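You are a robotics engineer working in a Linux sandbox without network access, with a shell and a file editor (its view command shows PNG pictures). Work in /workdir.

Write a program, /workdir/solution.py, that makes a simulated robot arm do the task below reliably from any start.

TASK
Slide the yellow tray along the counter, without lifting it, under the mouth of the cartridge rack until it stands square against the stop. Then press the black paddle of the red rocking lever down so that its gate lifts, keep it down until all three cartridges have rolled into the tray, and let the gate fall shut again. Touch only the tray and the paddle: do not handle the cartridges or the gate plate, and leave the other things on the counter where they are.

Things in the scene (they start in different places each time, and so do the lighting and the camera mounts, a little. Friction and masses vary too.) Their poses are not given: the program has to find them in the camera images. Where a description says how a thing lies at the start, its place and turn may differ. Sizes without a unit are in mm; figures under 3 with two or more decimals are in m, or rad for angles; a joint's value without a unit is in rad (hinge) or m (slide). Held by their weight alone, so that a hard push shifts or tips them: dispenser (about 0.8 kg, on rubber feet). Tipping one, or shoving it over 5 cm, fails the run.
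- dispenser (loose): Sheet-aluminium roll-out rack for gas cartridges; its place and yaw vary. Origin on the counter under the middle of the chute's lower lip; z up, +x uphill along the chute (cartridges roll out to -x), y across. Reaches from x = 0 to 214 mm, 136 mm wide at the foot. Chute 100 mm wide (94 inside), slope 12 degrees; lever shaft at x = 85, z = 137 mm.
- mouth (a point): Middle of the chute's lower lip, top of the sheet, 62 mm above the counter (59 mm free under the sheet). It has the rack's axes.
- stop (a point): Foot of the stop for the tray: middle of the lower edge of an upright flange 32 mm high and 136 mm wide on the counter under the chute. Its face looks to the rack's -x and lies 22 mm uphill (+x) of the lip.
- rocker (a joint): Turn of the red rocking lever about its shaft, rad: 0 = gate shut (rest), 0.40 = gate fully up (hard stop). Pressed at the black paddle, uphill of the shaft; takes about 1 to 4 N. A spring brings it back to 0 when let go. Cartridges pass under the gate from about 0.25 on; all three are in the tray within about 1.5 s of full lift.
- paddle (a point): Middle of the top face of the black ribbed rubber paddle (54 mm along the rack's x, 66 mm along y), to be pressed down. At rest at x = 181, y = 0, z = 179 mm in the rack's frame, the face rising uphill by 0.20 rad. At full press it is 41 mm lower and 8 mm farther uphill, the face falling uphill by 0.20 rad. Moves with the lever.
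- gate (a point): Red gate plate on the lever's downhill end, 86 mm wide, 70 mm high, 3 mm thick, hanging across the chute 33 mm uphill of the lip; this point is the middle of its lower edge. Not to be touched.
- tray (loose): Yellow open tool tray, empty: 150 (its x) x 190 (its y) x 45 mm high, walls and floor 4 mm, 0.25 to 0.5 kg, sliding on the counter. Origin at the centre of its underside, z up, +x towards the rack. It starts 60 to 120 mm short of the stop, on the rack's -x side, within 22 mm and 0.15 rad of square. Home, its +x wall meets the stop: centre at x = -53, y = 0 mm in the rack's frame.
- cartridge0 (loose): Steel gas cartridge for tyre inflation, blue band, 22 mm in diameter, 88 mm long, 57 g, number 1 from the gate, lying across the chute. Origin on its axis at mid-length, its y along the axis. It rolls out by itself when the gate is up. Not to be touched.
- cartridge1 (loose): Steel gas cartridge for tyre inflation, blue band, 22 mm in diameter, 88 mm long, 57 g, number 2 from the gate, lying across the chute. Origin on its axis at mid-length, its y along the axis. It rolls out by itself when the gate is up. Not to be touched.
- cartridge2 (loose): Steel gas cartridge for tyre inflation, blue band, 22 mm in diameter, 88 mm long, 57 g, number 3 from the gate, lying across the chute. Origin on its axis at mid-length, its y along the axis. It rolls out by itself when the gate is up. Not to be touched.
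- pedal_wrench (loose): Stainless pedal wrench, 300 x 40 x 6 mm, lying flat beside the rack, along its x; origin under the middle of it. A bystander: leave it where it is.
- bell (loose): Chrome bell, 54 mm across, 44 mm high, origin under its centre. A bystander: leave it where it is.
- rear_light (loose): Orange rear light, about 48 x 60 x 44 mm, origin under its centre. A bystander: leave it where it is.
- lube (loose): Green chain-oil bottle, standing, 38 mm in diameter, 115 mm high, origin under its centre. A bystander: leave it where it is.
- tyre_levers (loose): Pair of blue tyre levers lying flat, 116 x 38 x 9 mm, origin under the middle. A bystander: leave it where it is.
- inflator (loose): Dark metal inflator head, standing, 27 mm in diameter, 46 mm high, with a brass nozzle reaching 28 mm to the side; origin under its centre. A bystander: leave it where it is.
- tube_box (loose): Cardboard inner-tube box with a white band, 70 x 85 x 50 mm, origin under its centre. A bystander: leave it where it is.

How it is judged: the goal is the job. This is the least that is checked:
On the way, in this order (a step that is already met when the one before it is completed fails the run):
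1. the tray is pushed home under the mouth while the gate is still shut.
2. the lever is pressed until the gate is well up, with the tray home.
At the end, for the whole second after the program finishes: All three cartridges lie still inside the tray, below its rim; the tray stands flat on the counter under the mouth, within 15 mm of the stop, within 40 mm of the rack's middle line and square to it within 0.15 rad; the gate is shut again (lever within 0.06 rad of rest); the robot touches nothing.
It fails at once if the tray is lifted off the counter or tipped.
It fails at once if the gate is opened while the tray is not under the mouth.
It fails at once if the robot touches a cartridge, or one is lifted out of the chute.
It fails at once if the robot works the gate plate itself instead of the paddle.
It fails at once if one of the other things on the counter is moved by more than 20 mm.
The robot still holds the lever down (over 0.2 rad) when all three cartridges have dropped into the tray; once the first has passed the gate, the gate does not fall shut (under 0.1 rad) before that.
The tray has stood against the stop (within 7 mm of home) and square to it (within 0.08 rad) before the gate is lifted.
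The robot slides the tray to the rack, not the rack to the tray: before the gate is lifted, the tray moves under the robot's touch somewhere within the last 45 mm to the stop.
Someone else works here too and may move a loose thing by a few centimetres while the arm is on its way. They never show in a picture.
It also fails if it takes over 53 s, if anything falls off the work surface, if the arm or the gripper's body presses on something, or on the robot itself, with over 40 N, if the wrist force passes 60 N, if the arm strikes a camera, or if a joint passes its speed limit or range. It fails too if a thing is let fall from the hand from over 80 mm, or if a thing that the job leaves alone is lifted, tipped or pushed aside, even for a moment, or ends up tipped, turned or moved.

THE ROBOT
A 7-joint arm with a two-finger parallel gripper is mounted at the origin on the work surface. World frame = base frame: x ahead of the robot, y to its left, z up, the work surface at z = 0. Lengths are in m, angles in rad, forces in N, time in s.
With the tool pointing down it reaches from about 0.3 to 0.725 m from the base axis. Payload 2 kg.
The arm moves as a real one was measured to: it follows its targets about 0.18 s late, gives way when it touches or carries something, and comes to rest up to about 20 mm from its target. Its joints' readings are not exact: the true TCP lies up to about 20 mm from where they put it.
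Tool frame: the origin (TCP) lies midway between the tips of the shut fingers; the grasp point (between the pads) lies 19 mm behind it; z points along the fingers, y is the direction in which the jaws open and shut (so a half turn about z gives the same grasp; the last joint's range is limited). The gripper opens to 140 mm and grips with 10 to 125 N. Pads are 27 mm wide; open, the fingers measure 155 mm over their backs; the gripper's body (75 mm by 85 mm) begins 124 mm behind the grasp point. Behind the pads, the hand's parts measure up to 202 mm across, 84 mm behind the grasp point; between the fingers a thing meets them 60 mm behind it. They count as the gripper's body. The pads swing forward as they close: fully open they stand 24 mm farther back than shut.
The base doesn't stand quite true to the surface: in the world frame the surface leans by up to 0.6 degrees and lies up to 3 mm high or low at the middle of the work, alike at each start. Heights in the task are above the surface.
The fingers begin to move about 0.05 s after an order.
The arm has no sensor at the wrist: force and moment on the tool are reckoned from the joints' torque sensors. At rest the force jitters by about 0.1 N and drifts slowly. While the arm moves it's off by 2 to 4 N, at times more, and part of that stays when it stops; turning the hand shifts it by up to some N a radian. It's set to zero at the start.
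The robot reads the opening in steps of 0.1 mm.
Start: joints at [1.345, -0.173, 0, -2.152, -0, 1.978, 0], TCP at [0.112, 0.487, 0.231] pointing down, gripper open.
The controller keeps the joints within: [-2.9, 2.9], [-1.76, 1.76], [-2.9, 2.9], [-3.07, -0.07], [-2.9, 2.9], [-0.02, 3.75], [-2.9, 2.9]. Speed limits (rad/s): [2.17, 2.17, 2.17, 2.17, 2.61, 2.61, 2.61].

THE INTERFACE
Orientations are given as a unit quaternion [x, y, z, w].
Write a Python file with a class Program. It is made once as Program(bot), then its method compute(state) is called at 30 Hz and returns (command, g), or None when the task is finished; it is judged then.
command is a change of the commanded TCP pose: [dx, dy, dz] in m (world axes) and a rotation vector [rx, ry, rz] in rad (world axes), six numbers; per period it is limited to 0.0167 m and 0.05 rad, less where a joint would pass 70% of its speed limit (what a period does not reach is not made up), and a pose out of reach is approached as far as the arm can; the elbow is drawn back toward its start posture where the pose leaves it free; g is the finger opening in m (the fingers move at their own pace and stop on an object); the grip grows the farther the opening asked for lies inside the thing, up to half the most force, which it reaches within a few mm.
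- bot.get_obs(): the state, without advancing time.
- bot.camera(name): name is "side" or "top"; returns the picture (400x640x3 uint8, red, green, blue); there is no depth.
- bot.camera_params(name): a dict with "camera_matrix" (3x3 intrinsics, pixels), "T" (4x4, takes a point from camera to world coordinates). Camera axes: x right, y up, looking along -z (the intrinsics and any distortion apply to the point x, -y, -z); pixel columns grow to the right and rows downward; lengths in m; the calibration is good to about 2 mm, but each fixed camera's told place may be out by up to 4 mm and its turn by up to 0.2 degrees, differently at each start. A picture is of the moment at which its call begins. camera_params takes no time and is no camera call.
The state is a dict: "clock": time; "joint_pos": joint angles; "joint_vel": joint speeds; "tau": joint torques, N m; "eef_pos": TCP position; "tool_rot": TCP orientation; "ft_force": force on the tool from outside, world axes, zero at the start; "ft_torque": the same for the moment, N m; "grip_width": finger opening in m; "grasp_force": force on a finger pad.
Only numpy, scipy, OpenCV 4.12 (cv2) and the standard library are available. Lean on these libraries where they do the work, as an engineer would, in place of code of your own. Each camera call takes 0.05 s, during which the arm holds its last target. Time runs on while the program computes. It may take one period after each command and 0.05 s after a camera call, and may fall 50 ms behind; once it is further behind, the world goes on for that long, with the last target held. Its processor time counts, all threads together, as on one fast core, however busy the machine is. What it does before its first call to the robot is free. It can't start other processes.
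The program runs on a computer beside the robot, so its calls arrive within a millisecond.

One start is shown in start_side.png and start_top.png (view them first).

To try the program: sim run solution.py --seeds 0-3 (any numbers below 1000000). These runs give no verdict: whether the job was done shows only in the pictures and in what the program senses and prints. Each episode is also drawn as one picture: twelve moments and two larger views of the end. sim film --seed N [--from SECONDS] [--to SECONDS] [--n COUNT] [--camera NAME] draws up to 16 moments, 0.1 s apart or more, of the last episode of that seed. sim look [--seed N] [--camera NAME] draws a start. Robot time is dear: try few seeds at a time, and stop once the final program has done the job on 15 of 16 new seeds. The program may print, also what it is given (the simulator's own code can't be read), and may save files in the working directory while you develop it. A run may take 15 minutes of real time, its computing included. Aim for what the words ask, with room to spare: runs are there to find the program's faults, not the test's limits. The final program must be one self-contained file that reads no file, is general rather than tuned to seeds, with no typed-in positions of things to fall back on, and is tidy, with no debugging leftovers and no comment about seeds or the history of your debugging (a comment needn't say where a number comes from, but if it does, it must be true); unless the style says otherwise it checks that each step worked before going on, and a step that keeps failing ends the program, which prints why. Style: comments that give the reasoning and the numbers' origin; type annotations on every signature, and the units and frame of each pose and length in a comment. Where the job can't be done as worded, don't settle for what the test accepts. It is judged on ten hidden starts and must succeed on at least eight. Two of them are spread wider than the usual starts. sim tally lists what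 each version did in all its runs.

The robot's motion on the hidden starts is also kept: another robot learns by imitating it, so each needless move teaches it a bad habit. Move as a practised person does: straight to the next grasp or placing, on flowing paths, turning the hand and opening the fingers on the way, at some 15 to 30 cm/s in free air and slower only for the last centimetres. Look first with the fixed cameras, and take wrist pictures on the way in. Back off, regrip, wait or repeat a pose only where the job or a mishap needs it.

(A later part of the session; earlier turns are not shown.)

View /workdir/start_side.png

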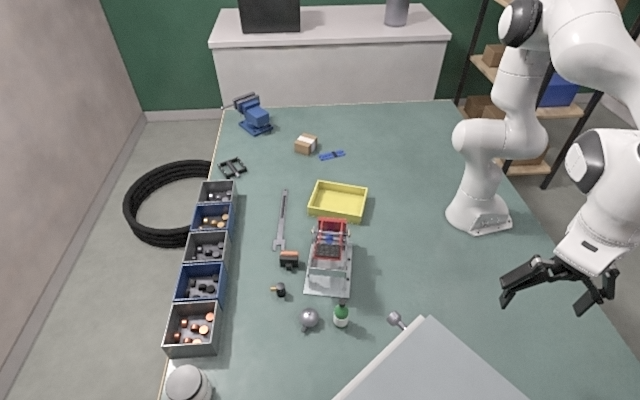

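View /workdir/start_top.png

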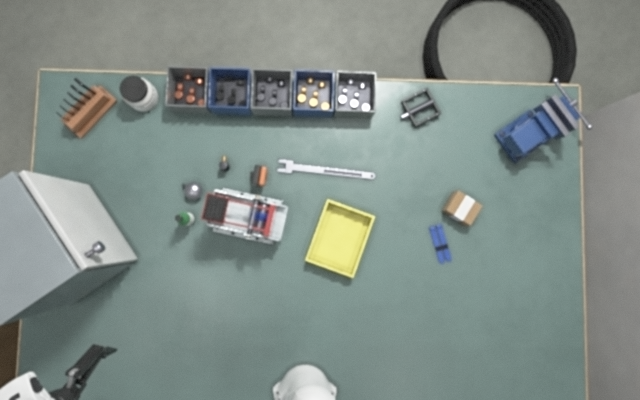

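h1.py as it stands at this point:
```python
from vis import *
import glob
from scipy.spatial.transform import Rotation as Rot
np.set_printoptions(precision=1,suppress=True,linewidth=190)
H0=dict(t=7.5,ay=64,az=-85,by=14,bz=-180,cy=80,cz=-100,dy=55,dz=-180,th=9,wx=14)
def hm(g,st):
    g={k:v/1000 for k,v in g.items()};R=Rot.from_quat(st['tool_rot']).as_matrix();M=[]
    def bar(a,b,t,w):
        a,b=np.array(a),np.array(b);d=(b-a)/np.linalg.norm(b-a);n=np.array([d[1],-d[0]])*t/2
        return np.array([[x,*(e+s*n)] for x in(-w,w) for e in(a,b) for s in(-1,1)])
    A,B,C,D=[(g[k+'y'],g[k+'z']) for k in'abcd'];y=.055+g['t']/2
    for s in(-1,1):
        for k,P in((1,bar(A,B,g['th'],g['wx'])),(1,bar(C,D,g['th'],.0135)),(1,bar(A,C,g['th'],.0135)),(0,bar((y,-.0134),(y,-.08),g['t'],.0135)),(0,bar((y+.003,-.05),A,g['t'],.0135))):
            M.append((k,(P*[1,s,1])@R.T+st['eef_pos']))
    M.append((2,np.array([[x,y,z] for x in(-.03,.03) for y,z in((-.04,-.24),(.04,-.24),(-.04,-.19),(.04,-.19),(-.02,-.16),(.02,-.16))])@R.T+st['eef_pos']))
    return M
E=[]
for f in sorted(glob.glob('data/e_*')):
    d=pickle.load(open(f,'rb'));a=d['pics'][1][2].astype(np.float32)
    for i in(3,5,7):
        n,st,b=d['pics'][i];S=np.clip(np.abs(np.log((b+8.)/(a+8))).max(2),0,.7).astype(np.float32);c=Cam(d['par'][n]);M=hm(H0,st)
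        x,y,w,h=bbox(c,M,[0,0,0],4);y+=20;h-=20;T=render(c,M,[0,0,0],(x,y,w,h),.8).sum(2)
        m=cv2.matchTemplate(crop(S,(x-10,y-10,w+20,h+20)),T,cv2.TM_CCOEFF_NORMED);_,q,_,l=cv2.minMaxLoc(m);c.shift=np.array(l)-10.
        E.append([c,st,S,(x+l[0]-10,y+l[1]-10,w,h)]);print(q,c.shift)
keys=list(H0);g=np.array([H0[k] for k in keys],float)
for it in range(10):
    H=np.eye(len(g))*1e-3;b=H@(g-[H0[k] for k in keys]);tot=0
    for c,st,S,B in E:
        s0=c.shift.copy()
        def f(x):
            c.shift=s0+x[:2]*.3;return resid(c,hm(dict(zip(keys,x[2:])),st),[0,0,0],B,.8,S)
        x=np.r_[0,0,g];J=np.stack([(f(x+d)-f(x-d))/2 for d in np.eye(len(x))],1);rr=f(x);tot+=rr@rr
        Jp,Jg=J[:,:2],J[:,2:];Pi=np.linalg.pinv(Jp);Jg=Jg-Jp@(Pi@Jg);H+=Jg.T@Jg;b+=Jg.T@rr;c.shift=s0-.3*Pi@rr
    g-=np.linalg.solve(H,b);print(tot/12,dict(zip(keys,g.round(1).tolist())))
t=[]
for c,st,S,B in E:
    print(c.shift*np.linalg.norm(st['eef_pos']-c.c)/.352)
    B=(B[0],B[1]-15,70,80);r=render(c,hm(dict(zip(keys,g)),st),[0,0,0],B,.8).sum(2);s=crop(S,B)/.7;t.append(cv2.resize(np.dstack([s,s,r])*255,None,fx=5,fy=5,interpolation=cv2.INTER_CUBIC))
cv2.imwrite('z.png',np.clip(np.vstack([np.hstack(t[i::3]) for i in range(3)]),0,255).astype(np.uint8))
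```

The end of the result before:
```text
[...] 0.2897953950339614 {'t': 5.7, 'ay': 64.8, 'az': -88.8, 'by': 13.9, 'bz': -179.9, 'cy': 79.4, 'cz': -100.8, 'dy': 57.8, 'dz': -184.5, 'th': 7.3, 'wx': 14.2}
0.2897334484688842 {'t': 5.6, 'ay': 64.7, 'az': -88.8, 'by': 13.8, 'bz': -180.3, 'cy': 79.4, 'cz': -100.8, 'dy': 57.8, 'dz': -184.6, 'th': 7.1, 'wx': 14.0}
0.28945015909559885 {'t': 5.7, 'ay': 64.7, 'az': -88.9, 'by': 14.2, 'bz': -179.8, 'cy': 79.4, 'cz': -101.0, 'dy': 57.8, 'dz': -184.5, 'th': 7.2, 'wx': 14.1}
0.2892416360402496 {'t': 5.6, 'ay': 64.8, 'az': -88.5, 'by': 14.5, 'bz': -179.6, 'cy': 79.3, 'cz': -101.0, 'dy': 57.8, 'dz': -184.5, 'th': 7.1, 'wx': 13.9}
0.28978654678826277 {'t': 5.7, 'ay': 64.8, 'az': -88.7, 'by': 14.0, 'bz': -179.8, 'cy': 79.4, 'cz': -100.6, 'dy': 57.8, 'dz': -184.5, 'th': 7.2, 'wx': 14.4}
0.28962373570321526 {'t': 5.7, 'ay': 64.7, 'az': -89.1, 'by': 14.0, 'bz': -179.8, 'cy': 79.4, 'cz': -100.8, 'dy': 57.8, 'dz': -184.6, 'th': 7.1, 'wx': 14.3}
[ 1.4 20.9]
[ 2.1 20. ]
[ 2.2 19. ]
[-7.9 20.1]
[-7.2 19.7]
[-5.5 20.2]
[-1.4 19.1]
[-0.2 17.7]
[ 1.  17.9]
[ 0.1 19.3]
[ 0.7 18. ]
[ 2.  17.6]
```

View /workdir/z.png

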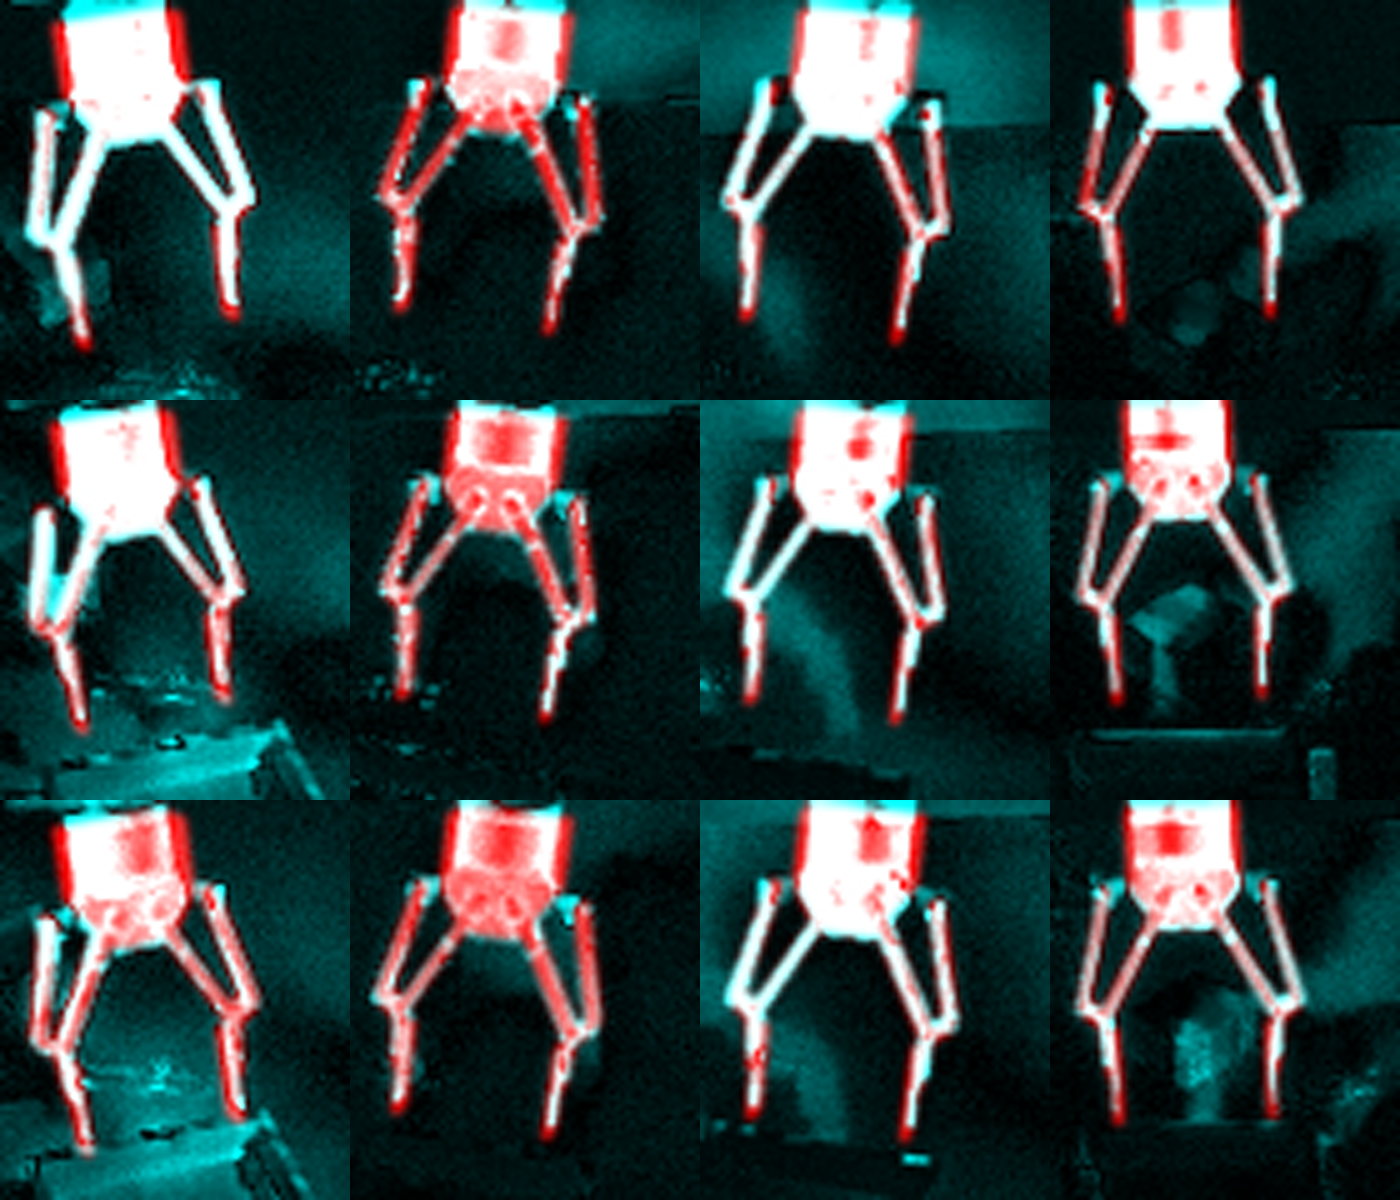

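```bash
cd /workdir; export OMP_NUM_THREADS=1 OPENBLAS_NUM_THREADS=1; sed -i "s/^H0=.*/H0=dict(t=6,ay=65,az=-79,by=14,bz=-170,cy=79,cz=-91,dy=58,dz=-174,th=7,wx=14,oz=-150,ow=36)/; s/for y,z in((-.04,-.24).*\]@R.T/for y,z in((-g['ow'],-.23),(g['ow'],-.23),(-g['ow'],g['oz']-.03),(g['ow'],g['oz']-.03),(-.02,g['oz']),(.02,g['oz']))]@R.T/; s/np.eye(len(g))\*1e-3/np.eye(len(g))*1e-4/; s/range(10):/range(14):/" h1.py
python3 - <<'E'
s=open('h1.py').read()
a=s.index("    M.append((2,");b=s.index("    return M")
s=s[:a]+"    M.append((2,np.array([[x,y,z] for x in(-.03,.03) for y,z in((-g['ow'],-.23),(g['ow'],-.23),(-g['ow'],g['oz']-.03),(g['ow'],g['oz']-.03),(-.02,g['oz']),(.02,g['oz']))])@R.T+st['eef_pos']))\n"+s[b:]
s=s.replace("(y,-.0134),(y,-.08)","(y,g['tz']),(y,-.07)").replace("oz=-150","tz=-13.4,oz=-150").replace("print(tot/12,","it==13 and print(tot/12,")
s+='''
M0=dict(zip(keys,g))
for j,f in enumerate(sorted(glob.glob('data/e_*'))):
    d=pickle.load(open(f,'rb'));a=d['pics'][0][2].astype(np.float32)
    for m,i in enumerate((2,4,6)):
        n,st,b=d['pics'][i];S=np.clip(np.log((a+8)/(b+8.))[...,1],0,.7).astype(np.float32);c=Cam(d['par'][n]);M=[x for x in hm(M0,st) if x[0]==0]
        x,y,w,h=bbox(c,M,[0,0,0],4);T=render(c,hm(M0,st),[0,0,0],(x,y,w,h),.8).sum(2)
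        mm=cv2.matchTemplate(crop(S,(x-8,y-8,w+16,h+16)),T,cv2.TM_CCOEFF_NORMED);_,q,_,l=cv2.minMaxLoc(cv2.resize(mm,None,fx=5,fy=5,interpolation=cv2.INTER_CUBIC));sh=(np.array(l)+.5)/5-.5-8
        cs=E[j*3+m][0];p=st['eef_pos'];Jm=np.array([np.r_[c.proj(p+e)-c.proj(p),cs.proj(p+e)-cs.proj(p)] for e in np.eye(3)*.001]).T
        print(round(q,2),np.linalg.lstsq(Jm,np.r_[sh,cs.shift],rcond=None)[0])
'''
open('h1.py','w').write(s)
E
python3 h1.py
```

View /workdir/z.png

```text
0.9297472238540649 [0. 3.]
0.8456931114196777 [0. 2.]
0.6438816785812378 [0. 2.]
0.7422431111335754 [-2.  3.]
0.7862279415130615 [-2.  3.]
0.801925003528595 [-1.  3.]
0.8747515082359314 [0. 2.]
0.8579833507537842 [0. 2.]
0.8742548823356628 [1. 2.]
0.8827497363090515 [0. 2.]
0.8648765087127686 [0. 2.]
0.8068407773971558 [0. 2.]
0.2741364360646245 {'t': 7.0, 'ay': 63.6, 'az': -85.0, 'by': 13.8, 'bz': -172.0, 'cy': 79.8, 'cz': -92.2, 'dy': 57.9, 'dz': -178.9, 'th': 7.1, 'wx': 13.3, 'tz': -17.6, 'oz': -151.0, 'ow': 38.6}
[ 0.3 13.1]
[ 1.  11.5]
[ 1. 11.]
[-7.  13.2]
[-6.6 13.8]
[-4.7 14.1]
[-0.4 11.3]
[0.7 9.4]
[ 1.8 10.2]
[-0.3 11. ]
[ 0.3 10.1]
[1.6 9.7]
0.32 [ 0.5 17.5 -3.3]
0.36 [-2.1 22.1  2.5]
0.63 [-1.7 15.8 -1.5]
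0.7 [ 6.5  9.4 -9. ]
0.7 [  5.6   5.2 -13.1]
0.79 [  4.1   7.1 -12.1]
0.78 [ 3.2 11.1 -5.4]
0.82 [ 2.7 10.9 -3. ]
0.81 [ 0.3  9.3 -5.4]
0.68 [ 1.3  6.7 -8.4]
0.39 [ 1.2 10.8 -4.3]
0.47 [-0.5 25.5  7.5]
```

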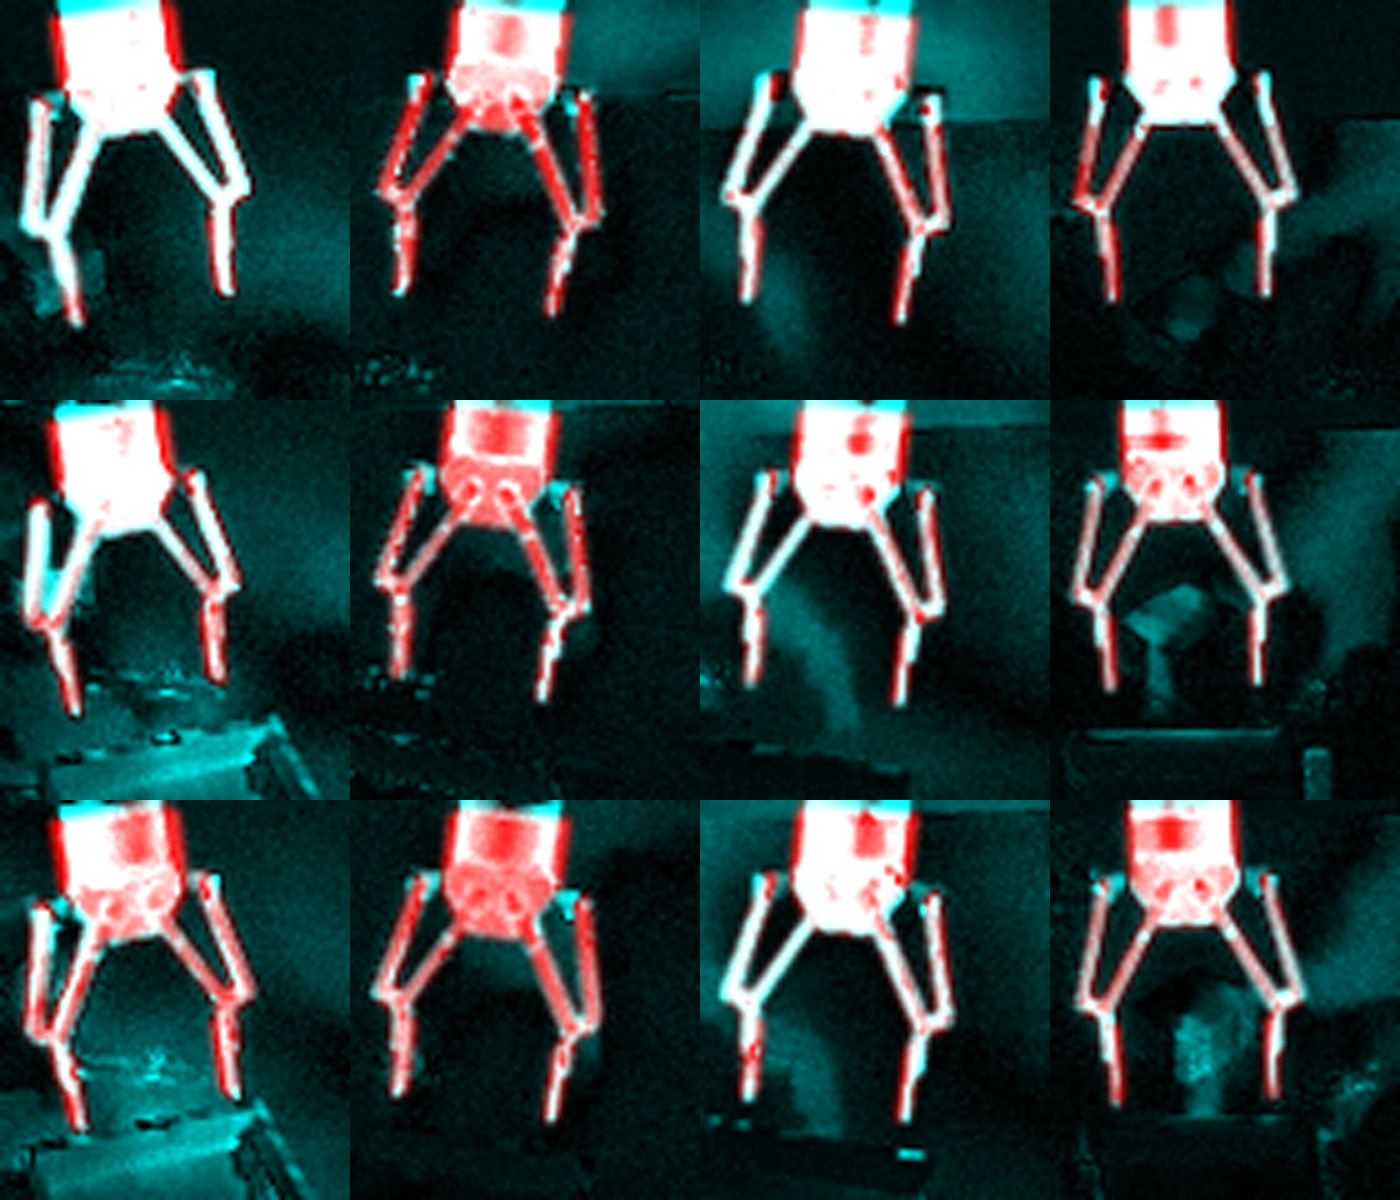

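```bash
cd /workdir; cat > solution.py <<'E'
"""Slide the tray under the cartridge rack, then hold the paddle down until the rack is empty.

The two fingertips, set apart, push the tray's back wall: two contacts steer the tray as a
flat hand would and, unlike a grasp, do not carry it. The shut fingers then press the paddle.
The cameras say where things are; force says when the stop and the lever's end are reached.

Units are m, rad, s and N unless a comment says mm or px. A "pose" is (x, y, yaw) on the
counter, in the world frame unless stated. Rack, tray and tool frames are those of the task.
Figures marked "task" come from the task's text, "measured" from pictures and logs of trials.
"""
from collections import deque
from typing import Any, Callable, Generator, Optional

import cv2
import numpy as np
from scipy.interpolate import BSpline
from scipy.spatial.transform import Rotation

cv2.setNumThreads(1)  # All threads count as processor time, and the images are small.

Array = np.ndarray
Box = tuple[int, int, int, int]  # left, top, width, height; px
Model = list[tuple[int, Array]]  # (shade group, corners of a convex part), back to front
Steps = Generator[None, None, Any]  # a piece of motion; it yields once per control period

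# --- The things (task) ---
TRAY_HALF_X, TRAY_HALF_Y, TRAY_HEIGHT, TRAY_WALL = 0.075, 0.095, 0.045, 0.004  # tray frame
HOME_X = -0.053  # the tray's centre at the stop, rack frame
SHAFT = np.array([0.085, 0.0, 0.137])  # the lever's axis, rack frame
PADDLE = np.array([0.181, 0.0, 0.179])  # middle of its face at rest, rack frame
PADDLE_SLOPE, FULL_LIFT = 0.20, 0.40
CARTRIDGE_AREA = 0.022 * 0.088  # m^2, seen from above

# --- The arm ---
PERIOD = 1 / 30  # task
LAG = 0.22  # measured from target to reading; the task gives about 0.18
MAX_STEP, MAX_TURN = 0.0165, 0.049  # per period, just inside the task's limits
TRIM_RATE = 1.8  # 1/s; integral gain, small enough to stay damped with the lag
FAST, ACCEL = 0.28, 0.45  # m/s and m/s^2 in free air

# --- The push ---
PUSH_OPENING = 0.110  # leaves each finger over 30 mm inside the wall's end
TIP_SETBACK = 0.0134  # tips behind the TCP at that opening: 24 mm at 140 (task) on an arc
PUSH_LEAN = 0.08  # the wrist trails, so that the tips touch and not the fingers' shanks
TIP_HEIGHT = 0.022  # half way up the wall, and below the top of the 32 mm stop
TIP_REACH = TRAY_HALF_X + 0.0135 - TIP_SETBACK * PUSH_LEAN  # TCP to tray centre; 27 mm pads
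PUSH_SPEED, CREEP_SPEED = 0.06, 0.015  # m/s
MAX_SLANT = 0.6  # sideways per forward travel; the line of push stays between the fingers
STOP_FORCE = 3.0  # rise that marks the stop; the rack weighs about 8 N and must not slide

# --- The press ---
PRESS_SPEED = 0.05  # m/s
END_FORCE = 6.5  # above the lever's 1 to 4 N (task): it has met its hard stop
BUMP_FORCE = 9.0  # twice the reading's error in motion (task): the hand has hit something
ATTEMPTS = 3


class Failure(Exception):
    """A step that cannot be made to work; the message says why."""


# ---------------------------------------------------------------- geometry

def wrap(angle: float) -> float:
    return (angle + np.pi) % (2 * np.pi) - np.pi


def place(points: Any, pose: Array) -> Array:
    """Points (..., 3) given in the frame of `pose`, in the frame that `pose` is given in."""
    c, s = np.cos(pose[2]), np.sin(pose[2])
    return np.asarray(points) @ np.array([[c, s, 0], [-s, c, 0], [0, 0, 1]]) + [*pose[:2], 0]


def compose(base: Array, local: Any) -> Array:
    """The pose that is `local` in the frame of the pose `base`."""
    return np.append(place([local[0], local[1], 0], base)[:2], base[2] + local[2])


def relative(pose: Array, base: Array) -> Array:
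    """`pose` in the frame of the pose `base`."""
    c, s = np.cos(base[2]), np.sin(base[2])
    dx, dy, dyaw = pose - base
    return np.array([c * dx + s * dy, c * dy - s * dx, wrap(dyaw)])


def turn_lever(points: Array, angle: float) -> Array:
    """Points of the lever at rest, turned about its shaft by `angle`; rack frame."""
    return Rotation.from_rotvec([0, angle, 0]).apply(points - SHAFT) + SHAFT


def slab(x0: float, z0: float, x1: float, z1: float, half_y: float, depth: float = 0.0,
         y: float = 0.0) -> Array:
    """Corners of a plate whose top runs from (x0, z0) to (x1, z1), centred on `y`."""
    return np.array([[x, y + side * half_y, z - d] for x, z in ((x0, z0), (x1, z1))
                     for side in (-1, 1) for d in (0.0, depth)])


# ---------------------------------------------------------------- models of what is seen

TRAY_MODEL: Model = [  # tray frame: outer walls, rim, inside
    (0, slab(-TRAY_HALF_X, TRAY_HEIGHT, TRAY_HALF_X, TRAY_HEIGHT, TRAY_HALF_Y, TRAY_HEIGHT)),
    (1, slab(-TRAY_HALF_X, TRAY_HEIGHT, TRAY_HALF_X, TRAY_HEIGHT, TRAY_HALF_Y)),
    (2, slab(TRAY_WALL - TRAY_HALF_X, TRAY_HEIGHT, TRAY_HALF_X - TRAY_WALL, TRAY_HEIGHT,
             TRAY_HALF_Y - TRAY_WALL))]

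# The red lever, rack frame. Sizes that the task does not give were measured by fitting this
# model to pictures. Group -1 is not red and only hides what lies behind it.
GATE_MODEL: Model = [
    (0, slab(0.033, 0.089, 0.033, 0.142, 0.043)),  # plate, as far as cartridges leave it seen
    *[(2, slab(0.040, 0.140, 0.080, 0.138, 0.0035, 0.007, y)) for y in (-0.03, 0.03)],  # rails
    (1, slab(0.032, 0.142, 0.047, 0.142, 0.043, 0.003))]  # bar along the gate's top
LEVER_MODEL: Model = GATE_MODEL + [
    *[(2, slab(0.085, 0.138, 0.160, 0.166, 0.0035, 0.007, y)) for y in (-0.03, 0.03)],  # rails
    (-1, slab(0.081, 0.141, 0.089, 0.141, 0.050, 0.006)),  # shaft
    (2, slab(0.152, 0.170, 0.211, 0.182, 0.036, 0.003)),  # plate under the paddle
    (3, slab(0.1545, 0.1736, 0.2075, 0.1844, 0.033, 0.0035))]  # paddle

# What of the rack can hide the tray, rack frame: the chute, and the gate with the shaft's posts.
RACK_HULLS = [slab(0.0, 0.085, 0.214, 0.130, 0.052, 0.030),
              slab(0.028, 0.148, 0.090, 0.148, 0.052, 0.078)]


def hand_model() -> Model:
    """The gripper at PUSH_OPENING, tool frame. Its links were measured on pictures."""
    # Each link: its ends as (y, z) and its thickness, mm. All are 27 mm wide along x.
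    links = [((58.5, -13.4), (58.5, -66), 7), ((61.5, -46), (64, -81), 7),
             ((64, -81), (14, -168), 7), ((64, -81), (80, -88), 7), ((80, -88), (58, -175), 7)]
    model = []
    for a, b, thickness in links:
        along = np.subtract(b, a) / np.linalg.norm(np.subtract(b, a))
        across = np.array([along[1], -along[0]]) * thickness / 2
        corners = np.array([[x, *(end + side * across)] for x in (-13.5, 13.5)
                            for end in (a, b) for side in (-1, 1)]) / 1000
        model += [(0, corners), (0, corners * [1, -1, 1])]
    body = [[x, side * y, z] for x in (-30, 30) for side in (-1, 1)
            for y, z in ((20, -147), (38, -177), (38, -195))]  # mm
    return model + [(0, np.array(body) / 1000)]


# ---------------------------------------------------------------- vision

def yellowness(image: Array) -> Array:
    """Lack of blue, less what leans to orange (the rear light) or to green (the counter)."""
    r, g, b = cv2.split(image.astype(np.float32))
    lean = 1.5 * np.maximum(r - g - 30, 0) + 0.7 * np.maximum(g - r, 0)
    return np.maximum((r + g) / 2 - b - lean, 0)


def redness(image: Array) -> Array:
    """Excess of red, less what leans to orange or yellow."""
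    r, g, b = cv2.split(image.astype(np.float32))
    return np.maximum(r - np.maximum(g, b) - np.maximum(g - b, 0), 0)


def crop(image: Array, box: Box) -> Array:
    """The part of a one-channel float image inside `box`; the border repeats beyond its edge."""
    x, y, w, h = box
    return cv2.getRectSubPix(image, (w, h), (x + (w - 1) / 2, y + (h - 1) / 2))


def largest_blob(mask: Array, name: str) -> Array:
    """Pixels (column, row) of the largest connected patch."""
    count, labels, stats, _ = cv2.connectedComponentsWithStats(mask.astype(np.uint8))
    if count < 2:
        raise Failure(f"the {name} is not in the picture")
    return np.argwhere(labels == 1 + stats[1:, cv2.CC_STAT_AREA].argmax())[:, ::-1]


class Camera:
    """A fixed camera. It finds things by drawing their models and comparing with a picture."""

    OVERSAMPLE = 4  # parts are a pixel or two wide, so they are drawn finer and then shrunk
    COLOUR_BLUR = 1.5  # px; colour is blurred about this much in the pictures (measured)
    NUDGE = np.array([0.0015, 0.0015, 0.015])  # pose steps for derivatives, about half a pixel
    MAX_MISFIT = 0.3  # share of variance left unexplained; true fits leave about 0.1 or less

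    def __init__(self, params: dict[str, Array]) -> None:
        self.centre = params["T"][:3, 3]  # world
        self.matrix = params["camera_matrix"] @ (params["T"][:3, :3] * [1, -1, -1]).T
        self.shift = np.zeros(2)  # px; makes this camera agree with the other one

    def project(self, points: Array) -> Array:
        """World points to px."""
        rays = (points - self.centre) @ self.matrix.T
        return rays[..., :2] / rays[..., 2:] + self.shift

    def at_height(self, pixels: Array, z: float) -> Array:
        """World points at height `z` that are seen at `pixels`."""
        rays = np.insert(pixels - self.shift, 2, 1, axis=-1) @ np.linalg.inv(self.matrix).T
        return self.centre + rays * (z - self.centre[2]) / rays[..., 2:]

    def box(self, model: Model, pose: Array, margin: int = 6) -> Box:
        pixels = self.project(place(np.vstack([part for _, part in model]), pose))
        low, high = pixels.min(0).astype(int) - margin, pixels.max(0).astype(int) + margin + 1
        return (*low.tolist(), *(high - low).tolist())

    def draw(self, model: Model, pose: Array, box: Box, blur: float = COLOUR_BLUR) -> Array:
        """How much of each pixel in `box` each of the four shade groups covers."""
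        x, y, w, h = box
        canvas = np.zeros((h * self.OVERSAMPLE, w * self.OVERSAMPLE, 4), np.uint8)
        for group, part in model:
            fine = (self.project(place(part, pose)) - [x, y] + 0.5) * self.OVERSAMPLE - 0.5
            hull = cv2.convexHull(np.round(fine * 16).astype(np.int32))
            cv2.fillConvexPoly(canvas, hull, [255 * (k == group) for k in range(4)], shift=4)
        small = cv2.resize(canvas, (w, h), interpolation=cv2.INTER_AREA)
        return cv2.GaussianBlur(small.astype(np.float32) / 255, (0, 0), blur)

    def mask(self, hulls: list[Array], pose: Array, shape: tuple[int, ...]) -> Array:
        """An image that is 1 where the convex `hulls` (frame of `pose`) appear, else 0."""
        image = np.zeros(shape[:2], np.float32)
        for hull in hulls:
            pixels = np.round(self.project(place(hull, pose))).astype(np.int32)
            cv2.fillConvexPoly(image, cv2.convexHull(pixels), 1.0)
        return image

    def clear_of_rack(self, rack: Array, shape: tuple[int, ...]) -> Array:
        """1 where neither the rack nor its blurred edge can hide the tray, else 0."""
        return 1 - cv2.dilate(self.mask(RACK_HULLS, rack, shape), np.ones((5, 5)))

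    def residual(self, model: Model, pose: Array, box: Box, score: Array,
                 visible: Optional[Array] = None) -> Array:
        """Drawing minus picture; its squared norm is the share of variance left unexplained.

        Each shade group gets the brightness that suits it best, so lighting drops out.
        """
        seen = crop(score, box).ravel()
        drawn = np.column_stack([self.draw(model, pose, box).reshape(-1, 4), np.ones(len(seen))])
        if visible is not None:
            weight = crop(visible, box).ravel()
            seen, drawn = seen * weight, drawn * weight[:, None]
        gains = np.linalg.solve(drawn.T @ drawn + 1e-3 * np.eye(5), drawn.T @ seen)
        if seen.std() < 1:  # grey levels: nothing of this colour is here
            return np.full(len(seen), len(seen) ** -0.5)
        return (drawn @ gains - seen) / np.linalg.norm(seen - seen.mean())

    def match(self, template: Array, box: Box, score: Array, reach: int) -> tuple[Array, float]:
        """The shift (px, up to `reach`) that lays `template` best on `score`, and its quality."""
        x, y, w, h = box
        window = crop(score, (x - reach, y - reach, w + 2 * reach, h + 2 * reach))
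        quality = cv2.matchTemplate(window, template, cv2.TM_CCOEFF_NORMED)
        quality = cv2.resize(quality, None, fx=5, fy=5, interpolation=cv2.INTER_CUBIC)
        _, best, _, where = cv2.minMaxLoc(quality)
        return (np.array(where) + 0.5) / 5 - 0.5 - reach, best

    def search(self, model: Model, guess: Array, score: Array) -> Array:
        """A rough pose within 24 px (about 70 mm) and 0.3 rad of `guess`."""
        middle = np.vstack([part for _, part in model]).mean(0)  # the model's frame
        pivot = place(middle, guess)
        best, pose = -1.0, guess
        for yaw in guess[2] + np.linspace(-0.3, 0.3, 5):
            arm = place(middle, np.array([0, 0, yaw]))[:2]
            trial = np.append(pivot[:2] - arm, yaw)
            box = self.box(model, trial)
            template = self.draw(model, trial, box)[..., :3].sum(2)
            shift, quality = self.match(template, box, score, 24)
            if quality > best:
                found = self.at_height(self.project(pivot) + shift, pivot[2])
                best, pose = quality, np.append(found[:2] - arm, yaw)
        return pose

    def refine(self, model: Model, pose: Array, score: Array,
               visible: Optional[Array]) -> tuple[Array, float]:
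        """Gauss-Newton from `pose`, cut short to fit into a camera call; also gives the misfit."""
        box = self.box(model, pose)
        error = self.residual(model, pose, box, score, visible)
        for _ in range(5):
            slopes = [self.residual(model, pose + nudge, box, score, visible) - error
                      for nudge in np.diag(self.NUDGE)]
            step = np.linalg.lstsq(np.column_stack(slopes), -error, rcond=None)[0].clip(-5, 5)
            pose = pose + step * self.NUDGE
            error = self.residual(model, pose, box, score, visible)
            if np.abs(step).max() < 0.4:
                break
        return pose, float(error @ error)

    def locate(self, model: Model, guess: Array, score: Array,
               visible: Optional[Array] = None) -> Optional[Array]:
        """The pose of a thing that is at or some centimetres from `guess`; None if not seen."""
        error = self.residual(model, guess, self.box(model, guess), score, visible)
        if error @ error > self.MAX_MISFIT:
            guess = self.search(model, guess, score)
        pose, misfit = self.refine(model, guess, score, visible)
        return pose if misfit < self.MAX_MISFIT else None


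class Scene:
    """What the cameras tell: the poses of rack and tray, and the error of the TCP's reading.

    The top camera gives the first poses and watches the press. While the arm pushes it is in
    that camera's way, so the side camera, which sees rack, tray and hand in a row, takes over.
    """

    def __init__(self, bot: Any) -> None:
        self.bot = bot
        self.top, self.side = Camera(bot.camera_params("top")), Camera(bot.camera_params("side"))
        self.hand = hand_model()
        self.rack, self.tray = np.zeros(3), np.zeros(3)  # poses; set by survey()
        self.hand_error = np.zeros(3)  # true TCP minus its reading, world axes
        self.hand_sightings = 0
        self.background = np.zeros((0, 0, 3))  # log of the side picture with the arm away

    def survey(self) -> None:
        """Find tray and rack with no prior knowledge, and align the side camera to the top one."""
        image = self.bot.camera("top")
        yellow, red = yellowness(image), redness(image)
        # The tray is the largest yellow patch, the gate's bar the strongest red one.
        pixels = largest_blob(yellow > 0.35 * cv2.blur(yellow, (15, 15)).max(), "tray")
        outline = self.top.at_height(pixels, TRAY_HEIGHT)[:, :2].astype(np.float32)
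        centre, (width, length), degrees = cv2.minAreaRect(outline)
        yaw = np.radians(degrees) + (np.pi / 2 if width > length else 0)
        smooth = cv2.GaussianBlur(red, (0, 0), 2)
        pixels = largest_blob(smooth > 0.6 * smooth.max(), "lever")
        bar = GATE_MODEL[-1][1].mean(0)  # rack frame
        gate = self.top.at_height(pixels.mean(0), bar[2])[:2]
        if (gate - centre) @ [np.cos(yaw), np.sin(yaw)] < 0:
            yaw += np.pi  # the tray's +x is towards the rack
        guess = compose(np.append(gate, wrap(yaw)), [-bar[0], 0, 0])
        rack = self.top.locate(LEVER_MODEL, self.top.search(LEVER_MODEL, guess, red), red)
        if rack is None:
            raise Failure("the lever is not recognised from above")
        tray = self.top.locate(TRAY_MODEL, np.append(centre, wrap(yaw)), yellow,
                               self.top.clear_of_rack(rack, image.shape))
        if tray is None:
            raise Failure("the tray is not recognised from above")
        self.rack, self.tray = rack, tray

        image = self.bot.camera("side")
        self.background = np.log(image.astype(np.float32) + 8)
        seen = self.side.locate(TRAY_MODEL, tray, yellowness(image),
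                                self.side.clear_of_rack(rack, image.shape))
        if seen is None:
            raise Failure("the tray is not recognised from the side")
        middle = [0, 0, TRAY_HEIGHT / 2]  # tray frame
        self.side.shift += (self.side.project(place(middle, seen))
                            - self.side.project(place(middle, tray)))

    def track(self, camera: Camera, image: Array, lever: Model) -> bool:
        """Bring rack and tray up to date from `image`; true if the tray was seen."""
        rack = camera.locate(lever, self.rack, redness(image))
        # Later views are poorer than the first, so only a change beyond their error counts.
        if rack is not None and np.any(np.abs(relative(rack, self.rack)) > [0.008, 0.008, 0.08]):
            self.rack = rack
        tray = camera.locate(TRAY_MODEL, self.tray, yellowness(image),
                             camera.clear_of_rack(self.rack, image.shape))
        if tray is not None:
            self.tray = tray
        return tray is not None

    def sight_hand(self, image: Array, state: dict[str, Any]) -> None:
        """Compare the hand in a side picture with where the joint readings put it.

        One view shows the error across the line of sight only. What is left along it is too
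        small to miss a 45 mm wall or a 54 mm paddle, and the push measures it by touch.
        """
        tcp, rotation = state["eef_pos"], Rotation.from_quat(state["tool_rot"])
        model = [(group, rotation.apply(part) + tcp) for group, part in self.hand]
        change = np.abs(np.log(image.astype(np.float32) + 8) - self.background)
        change = np.minimum(np.maximum.reduce(cv2.split(change)), 0.7)  # a factor of 2 is enough
        box = self.side.box(model, np.zeros(3), 3)
        template = self.side.draw(model, np.zeros(3), box, blur=0.8)[..., 0].copy()
        shift, quality = self.side.match(template, box, change, 9)  # 9 px is about 35 mm
        if quality > 0.5:
            slopes = (self.side.project(tcp + 0.001 * np.eye(3)) - self.side.project(tcp)) / 0.001
            error = np.linalg.pinv(slopes.T) @ shift
            self.hand_sightings += 1
            self.hand_error += (error - self.hand_error) / self.hand_sightings

    def tray_is_home(self) -> bool:
        """At the stop and square within the task's bounds, and well under the chute."""
        x, y, yaw = relative(self.tray, self.rack)
        return x > HOME_X - 0.006 and abs(y) < 0.025 and abs(yaw) < 0.07

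    def lever_angle(self, image: Array) -> float:
        """From above the gate plate is edge-on when shut and swings into view as it lifts."""
        red, box = redness(image), self.top.box(GATE_MODEL, self.rack, 10)
        plate = (0, slab(0.033, 0.072, 0.033, 0.142, 0.043))  # all of its 70 mm, rack frame
        angles = np.arange(0, FULL_LIFT + 0.01, 0.05)
        errors = [self.top.residual([(group, turn_lever(part, angle))
                                     for group, part in [plate] + GATE_MODEL[1:]],
                                    self.rack, box, red) for angle in angles]
        return float(angles[np.argmin([error @ error for error in errors])])

    def tray_contents(self, image: Array) -> tuple[float, Array]:
        """How many cartridges' worth of the tray's floor is not yellow, and those pixels."""
        half_x, half_y, z = TRAY_HALF_X - 0.007, TRAY_HALF_Y - 0.007, 0.015  # tray frame
        floor = self.top.mask([slab(-half_x, z, half_x, z, half_y)], self.tray, image.shape)
        pixel_area = 4 * half_x * half_y / floor.sum()
        floor = floor * self.top.clear_of_rack(self.rack, image.shape) > 0
        # Divided by brightness, so that a shadow on the floor stays yellow.
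        tint = yellowness(image)[floor] / (image[floor].max(1) + 10.0)
        steel = tint < 0.6 * np.percentile(tint, 75)
        return steel.sum() * pixel_area / CARTRIDGE_AREA, steel


# ---------------------------------------------------------------- motion

class Arm:
    """Turns a reference for the TCP's reading into commands, and smooths the force.

    Joint friction leaves the arm up to 20 mm short of its target, so the difference between
    the reading and the reference of LAG ago is integrated and added to the target.
    """

    def __init__(self, state: dict[str, Any]) -> None:
        self.state = state
        self.position = state["eef_pos"].copy()  # reference, world
        self.rotation = Rotation.from_quat(state["tool_rot"])  # reference, tool to world
        self.opening = state["grip_width"]
        self.sent_position, self.sent_rotation = self.position.copy(), self.rotation
        self.trim = np.zeros(6)  # m and rad, world axes
        self.trimming = np.ones(3)  # share of TRIM_RATE per world axis; 0 where it must not push
        self.dt = PERIOD
        self.history = deque([(state["clock"], self.position.copy(), self.rotation)], maxlen=20)
        self.forces = deque([state["ft_force"]], maxlen=5)

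    def sense(self, state: dict[str, Any]) -> None:
        # Time lost to a camera call is made up, so that the arm keeps its pace.
        self.dt = float(np.clip(state["clock"] - self.state["clock"], PERIOD, 0.09))
        self.state = state
        self.forces.append(state["ft_force"])

    @property
    def force(self) -> Array:
        """On the tool, world axes, averaged over five periods."""
        return np.mean(self.forces, axis=0)

    def command(self) -> Array:
        now = self.state["clock"]
        _, position, rotation = min(self.history, key=lambda past: abs(now - LAG - past[0]))
        self.history.append((now, self.position.copy(), self.rotation))
        error = np.append((position - self.state["eef_pos"]) * self.trimming,
                          (rotation * Rotation.from_quat(self.state["tool_rot"]).inv()).as_rotvec())
        # At speed most of the error is inexact lag, which should not be stored.
        speed = np.linalg.norm(self.position - position) / LAG
        self.trim += error * TRIM_RATE * self.dt / (1 + (speed / 0.12) ** 2)
        step = self.position + self.trim[:3] - self.sent_position
        step *= MAX_STEP / max(MAX_STEP, np.linalg.norm(step))
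        target = Rotation.from_rotvec(self.trim[3:]) * self.rotation
        turn = (target * self.sent_rotation.inv()).as_rotvec()
        turn *= MAX_TURN / max(MAX_TURN, np.linalg.norm(turn))
        self.sent_position = self.sent_position + step
        self.sent_rotation = Rotation.from_rotvec(turn) * self.sent_rotation
        return np.append(step, turn)

    def follow(self, plan: Callable[[], tuple[Array, Rotation]], start_speed: float,
               end_speed: float) -> Generator[float, None, None]:
        """Run along a B-spline from the present reference; yields the distance still to go.

        `plan` gives the further control points (world) and the final orientation. It is asked
        every period and the path eases over to its answer, so news needs no stop.
        """
        first_rotation = self.rotation
        points = np.vstack([self.position, plan()[0]])
        turn = (plan()[1] * first_rotation.inv()).as_rotvec()
        degree = min(3, len(points) - 1)
        knots = np.r_[[0] * degree, np.linspace(0, 1, len(points) - degree + 1), [1] * degree]
        basis = BSpline(knots, np.eye(len(points)), degree)
        grid = np.linspace(0, 1, 200)
        weights, slopes, bends = basis(grid), basis(grid, 1), basis(grid, 2)
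        u, speed, turned = 0.0, start_speed, 0.0
        while u < 1:
            wanted, last_rotation = plan()
            ease = min(1.0, self.dt / 0.15)
            points[1:] += ease * (wanted - points[1:])
            turn += ease * ((last_rotation * first_rotation.inv()).as_rotvec() - turn)
            lengths = np.linalg.norm(np.diff(weights @ points, axis=0), axis=1)
            arc = np.append(0, np.cumsum(lengths))
            done = np.interp(u, grid, arc)
            # Go as fast as still allows braking for each bend ahead and for the end.
            tangent = slopes @ points
            radius = (np.linalg.norm(tangent, axis=1) ** 3
                      / (np.linalg.norm(np.cross(tangent, bends @ points), axis=1) + 1e-9))
            allowed = np.append(2 * ACCEL * radius[:-1], end_speed ** 2) + 2 * ACCEL * (arc - done)
            speed = min(speed + ACCEL * self.dt, FAST, np.sqrt(allowed[arc >= done].min()))
            done = min(done + max(speed, 0.01) * self.dt, arc[-1])
            u = float(np.interp(done, arc, grid))
            self.position = basis(u) @ points
            turned = max(turned, min(1.0, done / (0.85 * arc[-1])))  # aligned before the end
            self.rotation = (Rotation.from_rotvec(turn * turned ** 2 * (3 - 2 * turned))
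                             * first_rotation)
            yield arc[-1] - done


class Program:
    def __init__(self, bot: Any) -> None:
        self.bot = bot
        self.scene = Scene(bot)
        self.arm = Arm(bot.get_obs())
        self.half_turn = 0.0  # added to the hand's yaw where the last joint needs it
        self.last_look = -np.inf  # s
        self.job = self.run()

    def compute(self, state: dict[str, Any]) -> Optional[tuple[Array, float]]:
        self.arm.sense(state)
        try:
            next(self.job)
        except StopIteration:
            return None
        except Failure as reason:
            print(f"Stopped: {reason}.")
            return None
        return self.arm.command(), self.arm.opening

    # ---- helpers

    @property
    def clock(self) -> float:
        return self.arm.state["clock"]

    def wait(self, seconds: float) -> Steps:
        until = self.clock + seconds
        while self.clock < until:
            yield

    def reading_for(self, points: Any, pose: Array) -> Array:
        """The TCP readings (world) that put the true TCP at `points` in the frame of `pose`."""
        return place(points, pose) - self.scene.hand_error

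    def orientation(self, yaw: float, lean: float) -> Rotation:
        """Fingers down with the jaws across the heading `yaw`, the wrist trailing by `lean`."""
        return (Rotation.from_euler("ZYX", [yaw, -lean, np.pi])
                * Rotation.from_euler("Z", self.half_turn))

    def hand_pose(self, state: dict[str, Any]) -> Array:
        """The TCP's reading as a pose, heading the way the fingers push."""
        x, y, _ = Rotation.from_quat(state["tool_rot"]).apply([0, 1, 0])
        return np.append(state["eef_pos"][:2], np.arctan2(x, -y) + self.half_turn)

    def look_from_side(self, at_hand: bool = False) -> bool:
        """Update the scene from a side picture; true if the tray was seen."""
        state = self.bot.get_obs()
        self.last_look = state["clock"]
        image = self.bot.camera("side")
        if at_hand and abs(state["grip_width"] - PUSH_OPENING) < 0.003:
            self.scene.sight_hand(image, state)
        return self.scene.track(self.scene.side, image, LEVER_MODEL)

    # ---- the job

    def run(self) -> Steps:
        self.scene.survey()
        self.choose_wrist()
        lead_in = self.swing_round_base()
        for _ in range(ATTEMPTS):
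            if (yield from self.approach_tray(lead_in)):
                yield from self.push_tray()
                if (yield from self.go_to_paddle()):
                    break
            lead_in = self.rise_and_return()
        else:
            raise Failure(f"the tray is not home after {ATTEMPTS} attempts")
        yield from self.press_paddle()
        emptied = yield from self.hold_paddle()
        yield from self.release_paddle()
        if not emptied:
            raise Failure("fewer than three cartridges were seen in the tray")
        yield from self.check_result()

    def choose_wrist(self) -> None:
        """Use the grip that needs the least turning, unless the last joint would run out."""
        state = self.arm.state
        goal = place([-TIP_REACH, 0, 0], self.scene.tray)
        # With the hand pointing down, joint 7 takes up the base's swing less the hand's turn.
        swing = np.arctan2(goal[1], goal[0]) - np.arctan2(state["eef_pos"][1], state["eef_pos"][0])
        joint = state["joint_pos"][6] + swing - wrap(self.scene.tray[2] - self.hand_pose(state)[2])
        if abs(joint) > 2.75:  # its range ends at 2.9 (task)
            self.half_turn = np.pi

    def swing_round_base(self) -> Array:
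        """Control points (world) for a gentle arc from the start towards the tray.

        A straight line would pass so near the base that the shoulder crosses its singular pose
        and the elbow whips round (seen in trials). The arc keeps well above the 185 mm rack.
        """
        start, goal = self.arm.position, place([-0.11, 0, 0], self.scene.tray)
        shares = np.array([0.25, 0.5, 0.75])
        radius = np.interp(shares, [0, 1], [np.hypot(*start[:2]), np.hypot(*goal[:2])])
        angle = np.interp(shares, [0, 1], [np.arctan2(start[1], start[0]),
                                           np.arctan2(goal[1], goal[0])])
        return np.column_stack([radius * np.cos(angle), radius * np.sin(angle), [0.27, 0.28, 0.25]])

    def rise_and_return(self) -> Array:
        """Control points (world) that lead up and back behind the tray for another attempt."""
        here = self.arm.position
        height = here[2] + 0.06
        return np.array([[*here[:2], height], place([-0.11, 0, height], self.scene.tray)])

    def approach_tray(self, lead_in: Array) -> Steps:
        """Come down behind the tray and curve in to its wall; false if something was in the way."""
        arm, scene = self.arm, self.scene
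        z = TIP_HEIGHT - TIP_SETBACK
        # Tray frame. The fingers pass the rim about 30 mm behind the wall: more than the TCP's
        # error, and room for a tray that is moved at the last moment.
        descent = [[-TIP_REACH - gap, 0, z + rise] for gap, rise in
                   ((0.035, 0.12), (0.035, 0.04), (0.030, 0.0), (0.005, 0.0))]

        def plan() -> tuple[Array, Rotation]:
            return (np.vstack([lead_in, self.reading_for(descent, scene.tray)]),
                    self.orientation(scene.tray[2], PUSH_LEAN))

        arm.opening = PUSH_OPENING
        free_force = arm.force[2]
        for to_go in arm.follow(plan, 0.0, PUSH_SPEED):
            if to_go > 0.15:
                free_force = arm.force[2]
            elif arm.force[2] - free_force > BUMP_FORCE:
                arm.position = arm.state["eef_pos"].copy()
                return False
            if to_go < 0.25 and self.clock - self.last_look > 0.28:
                self.look_from_side(at_hand=to_go > 0.05)
            yield
        return True

    def push_tray(self) -> Steps:
        """Push the tray along a path that centres and squares it, until the stop is felt."""
        arm, scene = self.arm, self.scene
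        hold = np.array([TIP_REACH, 0.0, 0.0])  # the tray's pose in the frame of the hand's reading
        hold[:2] += relative(np.append(scene.hand_error[:2], 0), np.array([0, 0, scene.tray[2]]))[:2]
        hand = np.append(arm.position[:2], scene.tray[2])  # the reference as a pose
        start = self.clock
        sliding = deque([0.0], maxlen=20)  # N; resistance while the tray still slides freely
        while True:
            if self.clock - self.last_look > 0.28:
                reading = self.hand_pose(self.bot.get_obs())
                touching = self.clock - start > 0.4
                if touching:
                    scene.tray = compose(reading, hold)
                if self.look_from_side() and touching:
                    hold += 0.7 * (relative(scene.tray, reading) - hold)
                    if abs(hold[0] - TIP_REACH) > 0.04:
                        return  # The fingers have missed the wall.
            x, y, yaw = relative(compose(hand, hold), scene.rack)  # where the reference puts it
            to_go = HOME_X - x
            resistance = -arm.force[:2] @ [np.cos(scene.rack[2]), np.sin(scene.rack[2])]
            if to_go > 0.004:
                sliding.append(resistance)
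            if (resistance - np.median(sliding) > (STOP_FORCE if to_go < 0.004 else BUMP_FORCE)
                    or to_go < -0.012):
                return
            forward = arm.dt * np.clip(3 * to_go, CREEP_SPEED, PUSH_SPEED)
            # Steering is spread over the way that is left, and is done 10 mm before the stop.
            span = max(to_go - 0.010, 0.012)
            slant = np.clip(-1.3 * y / span, -MAX_SLANT, MAX_SLANT) if to_go > 0.004 else 0.0
            curve = np.clip(-1.3 * yaw / span, -5, 5) if to_go > 0.004 else 0.0  # rad/m
            tray = compose(scene.rack, [x + forward, y + slant * forward, yaw + curve * forward])
            hand = compose(tray, relative(np.zeros(3), hold))
            arm.position = np.append(hand[:2], arm.position[2])
            arm.rotation = self.orientation(hand[2], PUSH_LEAN)
            yield

    def go_to_paddle(self) -> Steps:
        """Back off the wall and arch over to the paddle; false if the tray is seen not home."""
        arm, scene = self.arm, self.scene
        here = arm.position.copy()
        # Backwards first: a finger that rose while it still pressed could drag the wall up.
        back = place([-0.032, 0, 0], np.array([0, 0, scene.rack[2]]))
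        leave = [here + 0.8 * back, here + back + [0, 0, 0.012], here + back + [0, 0, 0.08]]
        # Rack frame; the tips clear the gate (142 mm high) and the paddle's edge by 40 mm or more.
        arch = [[-0.06, 0, 0.215], [0.10, 0, 0.255], PADDLE + [0, 0, 0.065], PADDLE + [0, 0, 0.018]]

        def plan() -> tuple[Array, Rotation]:
            return (np.vstack([leave, self.reading_for(arch, scene.rack)]),
                    self.orientation(scene.rack[2], 0.0))

        checked = False
        for _ in arm.follow(plan, 0.03, PRESS_SPEED):
            if not checked and arm.position[2] - here[2] > 0.03:
                checked = True
                if not (self.look_from_side() and scene.tray_is_home()):
                    return False
            if arm.position[2] - here[2] > 0.08:
                arm.opening = 0.0
            yield
        # The last chance to notice that someone has moved tray or rack.
        scene.track(scene.top, self.bot.camera("top"), GATE_MODEL)
        return scene.tray_is_home()

    def paddle_point(self, depth: float) -> Array:
        """The TCP reading (world) `depth` below the paddle at rest, on the lever's arc."""
        angle = FULL_LIFT * np.clip(depth / 0.041, 0, 1)  # 41 mm of travel (task)
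        return self.reading_for([turn_lever(PADDLE, angle)[0], 0, PADDLE[2] - depth],
                                self.scene.rack)

    def press_paddle(self) -> Steps:
        """Follow the paddle down until the lever's hard stop is felt."""
        arm = self.arm
        depth = self.paddle_point(0.0)[2] - arm.position[2]
        free_force = arm.force[2]
        arm.trimming = np.array([1.0, 1.0, 0.0])
        while arm.force[2] - free_force < END_FORCE:
            if depth > 0.041 + 0.030:  # the travel, plus the TCP's error and the arm's give
                break
            depth += arm.dt * (PRESS_SPEED if depth < 0.038 else 0.4 * PRESS_SPEED)
            arm.position = self.paddle_point(depth)
            yield

    def hold_paddle(self) -> Steps:
        """Keep the gate up until the cartridges are in the tray; false if they do not show."""
        start = self.clock
        while self.clock - start < 5.0:
            yield from self.wait(0.3)
            count, _ = self.scene.tray_contents(self.bot.camera("top"))
            if count > 2.5 and self.clock - start > 1.5:
                return True
        return False

    def release_paddle(self) -> Steps:
        """Let the paddle come up under the fingers, so that the gate does not slam, and leave it."""
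        path = np.array([self.paddle_point(depth) for depth in (0.025, 0.0, -0.045)])
        rotation = self.arm.rotation
        for _ in self.arm.follow(lambda: (path, rotation), 0.0, 0.0):
            yield
        yield from self.wait(2 * LAG)

    def check_result(self) -> Steps:
        for _ in range(10):
            image = self.bot.camera("top")
            self.scene.lever_angle(image), self.scene.tray_contents(image)
            yield from self.wait(0.3)
E
cat > devtail.py <<'E'

import pickle as _pk, time as _t
class _Bot:
    def __init__(s,b): s.b=b;s.pics=[]
    def get_obs(s): return s.b.get_obs()
    def camera_params(s,n): return s.b.camera_params(n)
    def camera(s,n):
        st=s.b.get_obs();im=s.b.camera(n);s.pics.append((n,st,im));return im
_P=Program
def _wrap(cls,name,fmt):
    f=getattr(cls,name)
    def g(s,*a,**k):
        r=f(s,*a,**k);_EV.append((len(_LOG),name,fmt(s,r)));return r
    setattr(cls,name,g)
_EV=[];_LOG=[]
_m=lambda v:np.round(np.array(v)*1000,1).tolist()
_wrap(Scene,'survey',lambda s,r:(_m(s.rack),_m(relative(s.tray,s.rack))))
_wrap(Scene,'track',lambda s,r:(r,_m(s.rack),_m(relative(s.tray,s.rack))))
_wrap(Scene,'sight_hand',lambda s,r:(s.hand_sightings,_m(s.hand_error)))
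_wrap(Camera,'refine',lambda s,r:(_m(r[0]),round(r[1],3)))
_wrap(Scene,'tray_contents',lambda s,r:round(r[0],2))
if hasattr(Scene,'lever_angle'): _wrap(Scene,'lever_angle',lambda s,r:r)
class Program(_P):
    def __init__(s,bot): super().__init__(_Bot(bot))
    def compute(s,st):
        t=_t.process_time();r=super().compute(st);t=_t.process_time()-t
        g=s.job.gi_yieldfrom;ph=g.__name__ if g else 'end'
        _LOG.append(dict(st=st,ph=ph,ref=s.arm.position.copy(),trim=s.arm.trim.copy(),f=s.arm.force,rack=s.scene.rack.copy(),tray=s.scene.tray.copy(),he=s.scene.hand_error.copy(),cpu=t,cmd=r))
        if r is None:
            n='r_%06d'%(_LOG[0]['rack'][0]*1e6)
            _pk.dump(dict(log=_LOG,ev=_EV,pics=s.bot.pics,par={n:s.bot.camera_params(n) for n in('top','side')}),open('/workdir/runs/%s.pkl'%n,'wb'));print(n)
        return r
E
cat > dev.sh <<'E'
mkdir -p old runs; mv runs/* old/ 2>/dev/null; cat solution.py devtail.py $2 > dev.py; sim run dev.py --seeds $1
E
cat > show.py <<'E'
import pickle,sys,numpy as np
from solution import *
np.set_printoptions(precision=1,suppress=True,linewidth=190)
d=pickle.load(open(sys.argv[1],'rb'));k=int(sys.argv[2])
for i,l in enumerate(d['log']):
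    r=l['rack'];loc=lambda p:place(p-[*r[:2],0],np.array([0,0,-r[2]]));vec=lambda p:place(p,np.array([0,0,-r[2]]))
    if i%k==0 and (l['st']['clock']>3.3 or i%15==0): print('%.2f'%l['st']['clock'],l['ph'][:9],'ref',loc(l['ref']+l['he'])*1e3,'act',loc(l['st']['eef_pos']+l['he'])*1e3,'trim',vec(l['trim'][:3])*1e3,'F',vec(l['f']),'%.0fms'%(l['cpu']*1e3))
    for e in d['ev']:
        if e[0]==i and (e[1]!='refine' or len(sys.argv)>3): print('      %.2f %.0fms'%(l['st']['clock'],l['cpu']*1e3),e[1:])
E
sh dev.sh 0; python3 show.py runs/* 3 r
```

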